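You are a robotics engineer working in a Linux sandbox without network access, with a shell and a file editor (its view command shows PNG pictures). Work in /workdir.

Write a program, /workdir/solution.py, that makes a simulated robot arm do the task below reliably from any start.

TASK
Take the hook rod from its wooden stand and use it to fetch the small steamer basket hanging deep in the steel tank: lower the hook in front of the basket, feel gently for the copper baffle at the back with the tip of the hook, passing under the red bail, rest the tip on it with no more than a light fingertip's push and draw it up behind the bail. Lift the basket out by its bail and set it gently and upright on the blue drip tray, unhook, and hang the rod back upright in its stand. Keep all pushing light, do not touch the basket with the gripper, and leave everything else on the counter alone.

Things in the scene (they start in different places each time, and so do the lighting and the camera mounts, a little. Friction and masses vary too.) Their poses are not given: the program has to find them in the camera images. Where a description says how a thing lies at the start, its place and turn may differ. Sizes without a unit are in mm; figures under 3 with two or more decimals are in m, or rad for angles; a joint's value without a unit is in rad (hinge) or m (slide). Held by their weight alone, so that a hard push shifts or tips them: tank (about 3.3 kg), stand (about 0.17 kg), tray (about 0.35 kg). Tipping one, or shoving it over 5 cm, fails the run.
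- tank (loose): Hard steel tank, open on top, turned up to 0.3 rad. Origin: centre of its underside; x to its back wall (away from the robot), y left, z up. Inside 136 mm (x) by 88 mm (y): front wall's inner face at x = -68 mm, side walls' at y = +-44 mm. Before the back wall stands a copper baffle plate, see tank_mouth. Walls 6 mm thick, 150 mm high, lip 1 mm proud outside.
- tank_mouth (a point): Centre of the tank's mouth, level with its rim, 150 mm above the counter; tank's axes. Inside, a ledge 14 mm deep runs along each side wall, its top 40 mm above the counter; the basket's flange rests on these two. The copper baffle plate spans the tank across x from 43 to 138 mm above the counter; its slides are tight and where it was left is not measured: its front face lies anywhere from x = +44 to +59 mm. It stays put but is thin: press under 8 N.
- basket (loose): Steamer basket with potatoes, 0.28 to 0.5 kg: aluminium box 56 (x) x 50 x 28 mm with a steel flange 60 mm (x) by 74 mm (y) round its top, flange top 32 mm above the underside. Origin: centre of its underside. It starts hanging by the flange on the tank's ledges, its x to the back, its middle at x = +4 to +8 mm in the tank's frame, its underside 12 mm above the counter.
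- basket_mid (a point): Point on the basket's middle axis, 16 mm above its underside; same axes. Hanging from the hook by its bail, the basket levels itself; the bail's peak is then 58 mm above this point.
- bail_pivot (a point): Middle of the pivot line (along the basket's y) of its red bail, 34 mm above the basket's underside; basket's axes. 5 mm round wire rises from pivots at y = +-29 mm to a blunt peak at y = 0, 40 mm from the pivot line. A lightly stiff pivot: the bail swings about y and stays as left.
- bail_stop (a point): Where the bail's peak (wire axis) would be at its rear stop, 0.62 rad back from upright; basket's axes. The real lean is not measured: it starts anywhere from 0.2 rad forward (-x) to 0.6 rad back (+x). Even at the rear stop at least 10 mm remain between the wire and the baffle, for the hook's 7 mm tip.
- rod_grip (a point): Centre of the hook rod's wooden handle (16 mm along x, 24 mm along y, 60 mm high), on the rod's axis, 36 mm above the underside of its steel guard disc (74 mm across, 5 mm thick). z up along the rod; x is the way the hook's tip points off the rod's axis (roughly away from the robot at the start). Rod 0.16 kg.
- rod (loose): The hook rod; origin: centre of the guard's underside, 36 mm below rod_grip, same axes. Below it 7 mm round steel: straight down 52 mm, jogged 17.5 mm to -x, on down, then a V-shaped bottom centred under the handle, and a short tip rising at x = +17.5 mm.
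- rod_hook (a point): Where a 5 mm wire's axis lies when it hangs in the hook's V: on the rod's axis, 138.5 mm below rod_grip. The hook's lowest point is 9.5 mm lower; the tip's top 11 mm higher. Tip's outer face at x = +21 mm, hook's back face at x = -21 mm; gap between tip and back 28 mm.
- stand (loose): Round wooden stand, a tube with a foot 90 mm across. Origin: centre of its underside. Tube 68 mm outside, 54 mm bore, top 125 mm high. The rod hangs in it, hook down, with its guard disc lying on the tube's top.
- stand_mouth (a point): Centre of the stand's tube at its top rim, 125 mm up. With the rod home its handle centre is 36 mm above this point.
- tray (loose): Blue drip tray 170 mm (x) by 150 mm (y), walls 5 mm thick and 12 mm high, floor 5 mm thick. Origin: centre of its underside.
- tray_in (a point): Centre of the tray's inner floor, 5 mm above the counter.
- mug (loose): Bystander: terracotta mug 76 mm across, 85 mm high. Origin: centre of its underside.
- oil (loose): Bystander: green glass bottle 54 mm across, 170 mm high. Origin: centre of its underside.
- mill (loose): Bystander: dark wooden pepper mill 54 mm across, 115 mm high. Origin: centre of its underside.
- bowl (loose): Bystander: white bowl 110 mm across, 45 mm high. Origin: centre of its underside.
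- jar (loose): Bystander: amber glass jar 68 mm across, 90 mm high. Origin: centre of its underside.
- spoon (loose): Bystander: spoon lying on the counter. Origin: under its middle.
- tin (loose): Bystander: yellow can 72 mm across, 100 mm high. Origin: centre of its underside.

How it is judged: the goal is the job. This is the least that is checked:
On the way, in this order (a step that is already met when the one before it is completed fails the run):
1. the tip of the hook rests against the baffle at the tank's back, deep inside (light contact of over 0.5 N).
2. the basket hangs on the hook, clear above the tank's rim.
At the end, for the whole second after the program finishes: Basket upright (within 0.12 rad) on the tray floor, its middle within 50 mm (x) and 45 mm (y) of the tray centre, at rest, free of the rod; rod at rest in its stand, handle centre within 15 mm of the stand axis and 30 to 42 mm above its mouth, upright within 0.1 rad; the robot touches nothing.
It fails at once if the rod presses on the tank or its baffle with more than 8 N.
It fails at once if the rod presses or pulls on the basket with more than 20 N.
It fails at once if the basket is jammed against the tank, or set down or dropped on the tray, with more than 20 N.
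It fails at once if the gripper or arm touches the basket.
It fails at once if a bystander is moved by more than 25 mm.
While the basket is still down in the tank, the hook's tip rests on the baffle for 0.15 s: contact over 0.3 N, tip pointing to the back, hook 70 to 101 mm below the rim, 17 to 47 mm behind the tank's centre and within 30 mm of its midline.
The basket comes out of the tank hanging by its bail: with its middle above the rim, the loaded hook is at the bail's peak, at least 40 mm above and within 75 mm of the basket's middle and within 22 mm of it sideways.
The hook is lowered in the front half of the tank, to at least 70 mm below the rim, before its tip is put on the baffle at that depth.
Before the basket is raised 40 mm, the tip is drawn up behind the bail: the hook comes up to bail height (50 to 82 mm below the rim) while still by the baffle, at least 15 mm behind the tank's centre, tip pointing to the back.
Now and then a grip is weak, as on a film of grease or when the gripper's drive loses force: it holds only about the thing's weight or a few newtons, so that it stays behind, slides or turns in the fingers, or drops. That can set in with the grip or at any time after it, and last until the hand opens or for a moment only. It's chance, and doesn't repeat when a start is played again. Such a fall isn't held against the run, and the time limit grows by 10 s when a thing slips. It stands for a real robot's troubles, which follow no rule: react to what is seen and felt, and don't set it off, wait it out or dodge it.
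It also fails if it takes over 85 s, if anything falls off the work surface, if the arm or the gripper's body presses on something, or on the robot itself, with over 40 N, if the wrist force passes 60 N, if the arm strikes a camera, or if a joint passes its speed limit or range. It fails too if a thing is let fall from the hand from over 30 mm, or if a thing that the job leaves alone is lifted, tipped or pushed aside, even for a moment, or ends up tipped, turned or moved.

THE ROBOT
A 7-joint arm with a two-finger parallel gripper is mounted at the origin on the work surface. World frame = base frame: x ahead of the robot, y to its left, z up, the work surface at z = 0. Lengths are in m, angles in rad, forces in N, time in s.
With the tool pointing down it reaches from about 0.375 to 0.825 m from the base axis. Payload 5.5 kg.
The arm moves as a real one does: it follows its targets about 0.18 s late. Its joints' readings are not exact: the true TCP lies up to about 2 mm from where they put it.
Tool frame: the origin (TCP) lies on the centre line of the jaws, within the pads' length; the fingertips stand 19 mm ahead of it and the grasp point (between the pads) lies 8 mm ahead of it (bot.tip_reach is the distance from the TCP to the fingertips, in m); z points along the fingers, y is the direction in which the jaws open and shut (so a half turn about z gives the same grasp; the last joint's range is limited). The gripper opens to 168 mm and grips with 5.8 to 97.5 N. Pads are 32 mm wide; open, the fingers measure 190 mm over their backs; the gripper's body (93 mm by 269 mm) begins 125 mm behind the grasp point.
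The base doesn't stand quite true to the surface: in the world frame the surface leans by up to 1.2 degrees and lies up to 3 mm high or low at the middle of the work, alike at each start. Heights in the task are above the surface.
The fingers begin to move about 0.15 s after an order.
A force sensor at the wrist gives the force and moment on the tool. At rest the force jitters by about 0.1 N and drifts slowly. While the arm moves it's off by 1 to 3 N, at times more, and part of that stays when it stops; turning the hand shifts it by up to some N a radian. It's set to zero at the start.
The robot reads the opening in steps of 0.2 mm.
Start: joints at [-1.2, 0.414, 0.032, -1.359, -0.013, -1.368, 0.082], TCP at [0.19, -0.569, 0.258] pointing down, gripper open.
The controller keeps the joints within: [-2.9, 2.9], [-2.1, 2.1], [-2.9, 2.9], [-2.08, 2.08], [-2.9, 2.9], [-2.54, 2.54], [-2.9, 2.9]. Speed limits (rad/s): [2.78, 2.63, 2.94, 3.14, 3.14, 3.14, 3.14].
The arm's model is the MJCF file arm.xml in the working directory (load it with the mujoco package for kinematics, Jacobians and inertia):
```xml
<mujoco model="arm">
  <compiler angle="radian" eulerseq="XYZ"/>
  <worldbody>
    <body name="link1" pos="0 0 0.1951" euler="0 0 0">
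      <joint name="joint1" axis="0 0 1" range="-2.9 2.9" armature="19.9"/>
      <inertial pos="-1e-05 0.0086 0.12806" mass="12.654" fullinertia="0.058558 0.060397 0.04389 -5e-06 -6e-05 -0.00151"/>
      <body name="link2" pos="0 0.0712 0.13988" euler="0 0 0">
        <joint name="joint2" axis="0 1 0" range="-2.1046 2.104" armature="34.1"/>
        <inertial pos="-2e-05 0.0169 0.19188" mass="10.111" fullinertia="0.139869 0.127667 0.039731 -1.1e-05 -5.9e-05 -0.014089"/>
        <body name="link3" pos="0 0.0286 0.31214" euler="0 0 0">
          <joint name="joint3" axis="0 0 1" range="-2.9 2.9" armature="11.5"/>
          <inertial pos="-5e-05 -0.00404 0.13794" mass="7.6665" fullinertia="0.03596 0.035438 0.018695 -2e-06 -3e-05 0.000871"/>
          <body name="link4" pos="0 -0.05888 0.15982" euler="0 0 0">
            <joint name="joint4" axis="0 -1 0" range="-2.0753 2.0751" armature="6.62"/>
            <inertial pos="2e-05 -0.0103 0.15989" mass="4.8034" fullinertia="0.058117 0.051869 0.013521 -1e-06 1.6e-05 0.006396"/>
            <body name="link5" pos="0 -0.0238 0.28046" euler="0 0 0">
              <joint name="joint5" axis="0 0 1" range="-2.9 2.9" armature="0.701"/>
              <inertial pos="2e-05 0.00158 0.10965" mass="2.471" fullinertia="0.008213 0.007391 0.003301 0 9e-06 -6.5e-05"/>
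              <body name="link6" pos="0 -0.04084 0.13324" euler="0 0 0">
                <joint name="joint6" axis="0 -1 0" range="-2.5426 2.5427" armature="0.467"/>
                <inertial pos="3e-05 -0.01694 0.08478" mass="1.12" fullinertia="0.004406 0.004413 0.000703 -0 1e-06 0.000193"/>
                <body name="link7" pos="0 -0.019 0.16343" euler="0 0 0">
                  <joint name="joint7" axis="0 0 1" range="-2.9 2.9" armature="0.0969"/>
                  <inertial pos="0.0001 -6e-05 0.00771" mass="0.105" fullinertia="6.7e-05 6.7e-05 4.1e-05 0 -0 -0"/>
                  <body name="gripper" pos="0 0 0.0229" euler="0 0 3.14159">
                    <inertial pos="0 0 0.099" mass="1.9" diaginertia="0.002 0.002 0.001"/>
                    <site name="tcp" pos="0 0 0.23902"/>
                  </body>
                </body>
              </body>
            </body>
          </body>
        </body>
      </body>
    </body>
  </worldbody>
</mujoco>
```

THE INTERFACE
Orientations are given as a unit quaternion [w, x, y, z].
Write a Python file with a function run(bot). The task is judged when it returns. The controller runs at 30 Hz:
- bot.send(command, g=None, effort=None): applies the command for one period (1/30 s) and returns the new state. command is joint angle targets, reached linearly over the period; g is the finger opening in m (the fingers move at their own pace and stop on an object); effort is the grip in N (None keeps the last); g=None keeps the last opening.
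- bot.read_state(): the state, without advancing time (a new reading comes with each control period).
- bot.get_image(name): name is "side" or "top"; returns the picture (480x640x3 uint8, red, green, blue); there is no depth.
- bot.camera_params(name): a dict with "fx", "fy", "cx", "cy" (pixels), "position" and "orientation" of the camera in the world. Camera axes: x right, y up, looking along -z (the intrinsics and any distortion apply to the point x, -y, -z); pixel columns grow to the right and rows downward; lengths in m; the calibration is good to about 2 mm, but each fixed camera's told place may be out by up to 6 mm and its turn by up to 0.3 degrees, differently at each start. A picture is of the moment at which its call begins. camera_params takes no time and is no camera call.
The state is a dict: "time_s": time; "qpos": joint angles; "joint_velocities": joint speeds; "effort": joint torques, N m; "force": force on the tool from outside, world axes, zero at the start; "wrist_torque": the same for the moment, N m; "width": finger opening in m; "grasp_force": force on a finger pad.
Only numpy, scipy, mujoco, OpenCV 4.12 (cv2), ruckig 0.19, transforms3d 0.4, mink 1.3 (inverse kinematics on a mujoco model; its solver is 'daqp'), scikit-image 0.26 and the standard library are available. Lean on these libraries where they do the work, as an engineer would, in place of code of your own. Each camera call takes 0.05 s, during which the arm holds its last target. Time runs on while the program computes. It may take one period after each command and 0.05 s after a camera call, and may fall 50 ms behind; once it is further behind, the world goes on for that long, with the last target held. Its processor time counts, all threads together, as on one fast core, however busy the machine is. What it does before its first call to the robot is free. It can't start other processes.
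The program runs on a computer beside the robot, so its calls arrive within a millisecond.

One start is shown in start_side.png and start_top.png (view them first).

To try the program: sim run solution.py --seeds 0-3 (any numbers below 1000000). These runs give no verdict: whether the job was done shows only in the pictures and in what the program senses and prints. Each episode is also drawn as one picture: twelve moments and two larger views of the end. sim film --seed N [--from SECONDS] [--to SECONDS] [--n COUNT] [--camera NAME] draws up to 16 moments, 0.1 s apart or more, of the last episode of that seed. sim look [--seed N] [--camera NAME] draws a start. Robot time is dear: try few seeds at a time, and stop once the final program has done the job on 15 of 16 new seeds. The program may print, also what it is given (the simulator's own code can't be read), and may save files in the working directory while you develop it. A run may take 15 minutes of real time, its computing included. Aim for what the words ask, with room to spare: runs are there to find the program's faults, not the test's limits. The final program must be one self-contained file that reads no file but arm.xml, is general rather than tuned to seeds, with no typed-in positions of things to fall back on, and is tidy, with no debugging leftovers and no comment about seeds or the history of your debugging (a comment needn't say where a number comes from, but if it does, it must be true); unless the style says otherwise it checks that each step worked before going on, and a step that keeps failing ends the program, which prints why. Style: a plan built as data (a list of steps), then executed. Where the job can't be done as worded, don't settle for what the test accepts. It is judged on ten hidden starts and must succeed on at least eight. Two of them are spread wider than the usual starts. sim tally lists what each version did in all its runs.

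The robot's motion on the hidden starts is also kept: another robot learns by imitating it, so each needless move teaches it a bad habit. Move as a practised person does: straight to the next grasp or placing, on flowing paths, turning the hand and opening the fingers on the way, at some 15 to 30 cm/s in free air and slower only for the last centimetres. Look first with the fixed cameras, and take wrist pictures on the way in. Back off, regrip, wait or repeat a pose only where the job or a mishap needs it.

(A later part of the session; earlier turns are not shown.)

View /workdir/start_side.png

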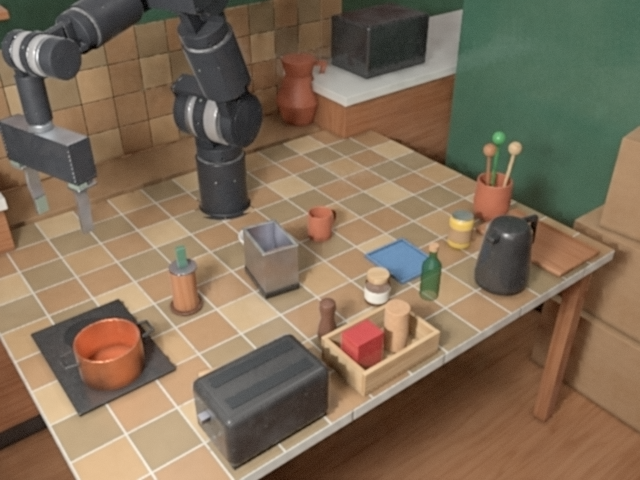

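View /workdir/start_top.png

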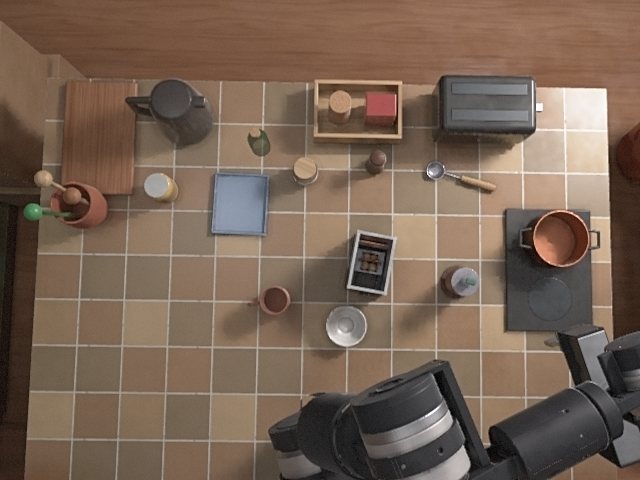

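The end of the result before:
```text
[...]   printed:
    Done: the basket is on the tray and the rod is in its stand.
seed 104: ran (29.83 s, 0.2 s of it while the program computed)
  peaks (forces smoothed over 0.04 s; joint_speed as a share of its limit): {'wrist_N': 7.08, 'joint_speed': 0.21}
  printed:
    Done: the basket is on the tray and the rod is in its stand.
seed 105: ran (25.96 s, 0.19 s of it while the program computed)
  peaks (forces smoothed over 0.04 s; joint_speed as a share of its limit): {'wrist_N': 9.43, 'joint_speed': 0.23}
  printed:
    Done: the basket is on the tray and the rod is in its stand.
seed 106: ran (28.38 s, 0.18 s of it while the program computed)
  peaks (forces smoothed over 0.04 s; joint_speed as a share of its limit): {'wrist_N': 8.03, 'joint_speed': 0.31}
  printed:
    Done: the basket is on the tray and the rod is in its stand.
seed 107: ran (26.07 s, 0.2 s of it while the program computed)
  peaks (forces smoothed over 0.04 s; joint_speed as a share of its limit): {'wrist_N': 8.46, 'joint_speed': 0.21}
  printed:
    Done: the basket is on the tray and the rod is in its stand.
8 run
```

```bash
cd /workdir; sim run solution.py --seeds 108-115 | grep -v drawn; cat > e.py <<'E'
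import cv2,glob,numpy as np,os
for k,rng in enumerate((range(100,108),range(108,116))):
    ims=[]
    for s in rng:
        im=cv2.imread(max(glob.glob(f'pics/film_*_{s}.png'),key=os.path.getmtime))
        a=np.hstack([im[810:1000,110:530],im[820:1010,730:1110]]);a=cv2.resize(a,None,fx=1.2,fy=1.2,interpolation=cv2.INTER_CUBIC);cv2.putText(a,str(s),(5,20),0,.7,(255,255,255),2);ims.append(a)
    globals()['m%d'%k]=np.vstack(ims)
cv2.imwrite('z.png',np.hstack([m0,m1]))
E
python e.py; sim tally | tail -2
```

View /workdir/z.png

```text
seed 108: ran (28.17 s, 0.22 s of it while the program computed)
  peaks (forces smoothed over 0.04 s; joint_speed as a share of its limit): {'wrist_N': 7.21, 'joint_speed': 0.19}
  printed:
    3.5 s, draw rod out: the grip is weak
    Done: the basket is on the tray and the rod is in its stand.
seed 109: ran (29.45 s, 0.22 s of it while the program computed)
  peaks (forces smoothed over 0.04 s; joint_speed as a share of its limit): {'wrist_N': 8.93, 'joint_speed': 0.19}
  printed:
    Done: the basket is on the tray and the rod is in its stand.
seed 110: ran (28.08 s, 0.22 s of it while the program computed)
  peaks (forces smoothed over 0.04 s; joint_speed as a share of its limit): {'wrist_N': 9.02, 'joint_speed': 0.2}
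  printed:
    Done: the basket is on the tray and the rod is in its stand.
seed 111: ran (28.6 s, 0.2 s of it while the program computed)
  peaks (forces smoothed over 0.04 s; joint_speed as a share of its limit): {'wrist_N': 6.67, 'joint_speed': 0.22}
  printed:
    Done: the basket is on the tray and the rod is in its stand.
seed 112: ran (28.71 s, 0.21 s of it while the program computed)
  peaks (forces smoothed over 0.04 s; joint_speed as a share of its limit): {'wrist_N': 8.59, 'joint_speed': 0.22}
  printed:
    Done: the basket is on the tray and the rod is in its stand.
seed 113: ran (36.03 s, 0.42 s of it while the program computed)
  peaks (forces smoothed over 0.04 s; joint_speed as a share of its limit): {'wrist_N': 15.75, 'joint_speed': 0.25}
  printed:
    5.5 s, carry to tank: the rod has slipped in the fingers
    Done: the basket is on the tray and the rod is in its stand.
seed 114: ran (34.69 s, 0.44 s of it while the program computed)
  peaks (forces smoothed over 0.04 s; joint_speed as a share of its limit): {'wrist_N': 9.09, 'joint_speed': 0.18}
  printed:
    7.0 s, carry to tank: the rod has slipped in the fingers
    Done: the basket is on the tray and the rod is in its stand.
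seed 115: ran (25.87 s, 0.21 s of it while the program computed)
  peaks (forces smoothed over 0.04 s; joint_speed as a share of its limit): {'wrist_N': 8.95, 'joint_speed': 0.2}
  printed:
    Done: the basket is on the tray and the rod is in its stand.
8 run
version 24, inj_10.py: 1 runs, on seeds 10; peak wrist force 11 N, highest fall 2 mm, largest shift of a thing to be left alone 0 mm
version 25, solution.py as it stands: 16 runs, on seeds 100-115; peak wrist force 16 N, highest fall 2 mm, largest shift of a thing to be left alone 0 mm
```

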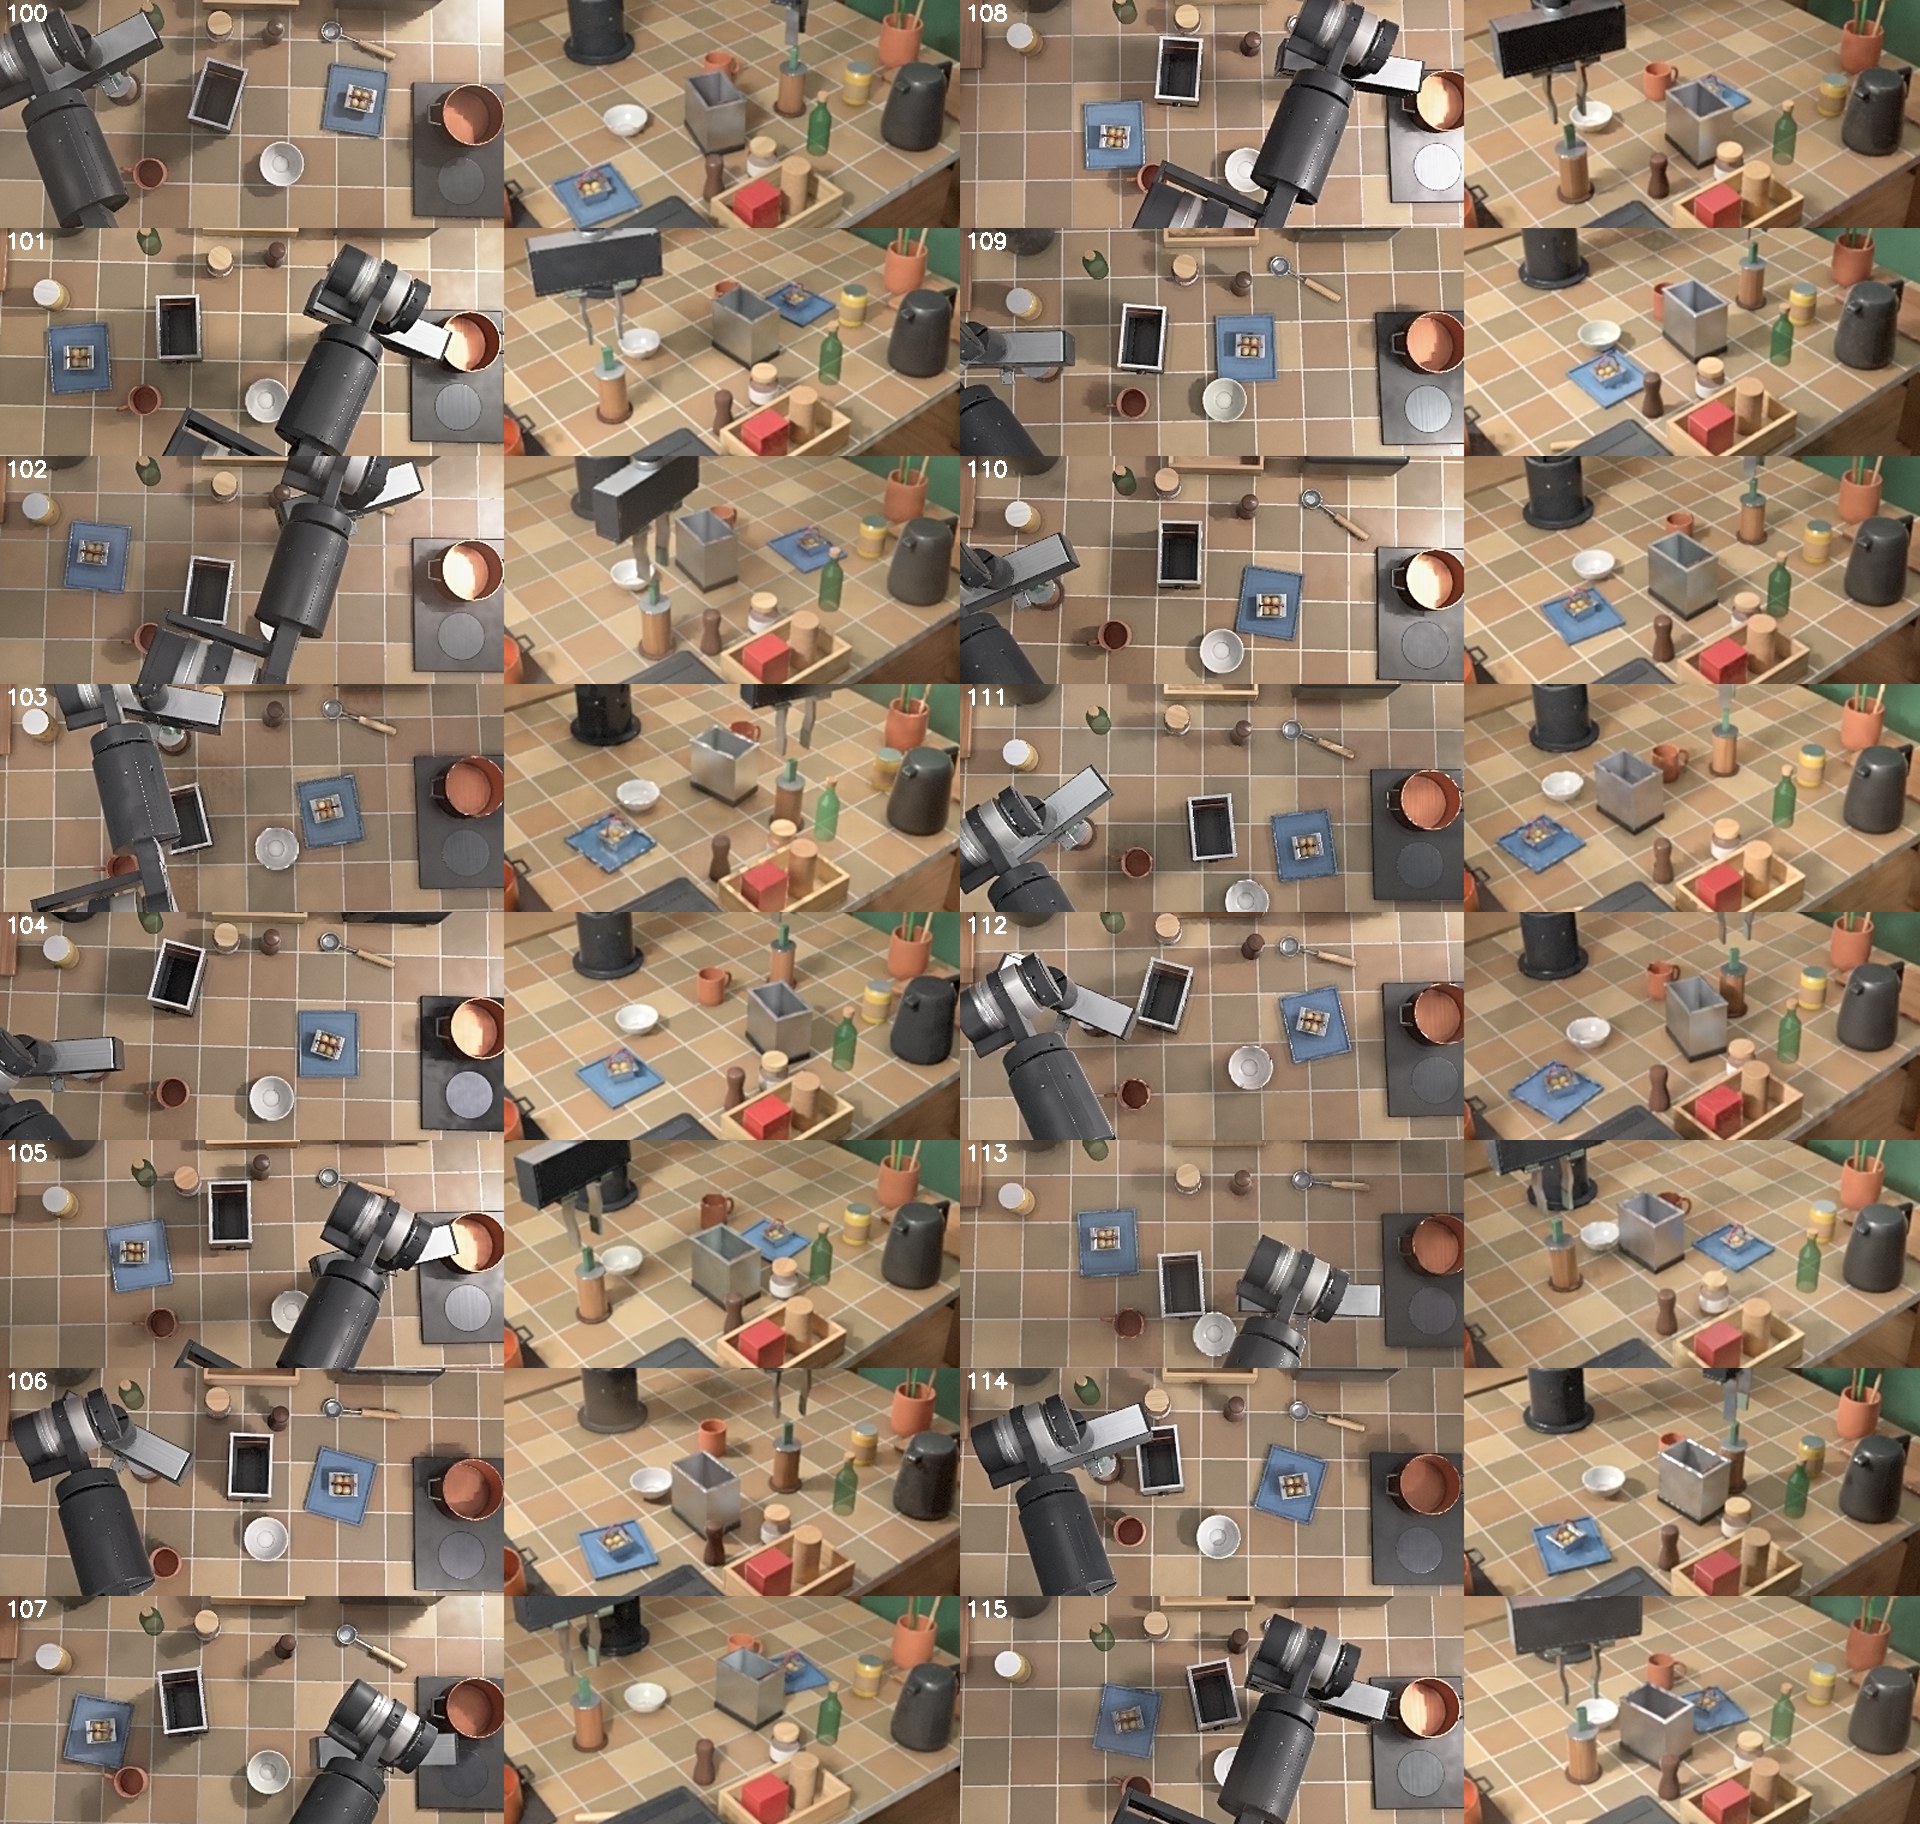

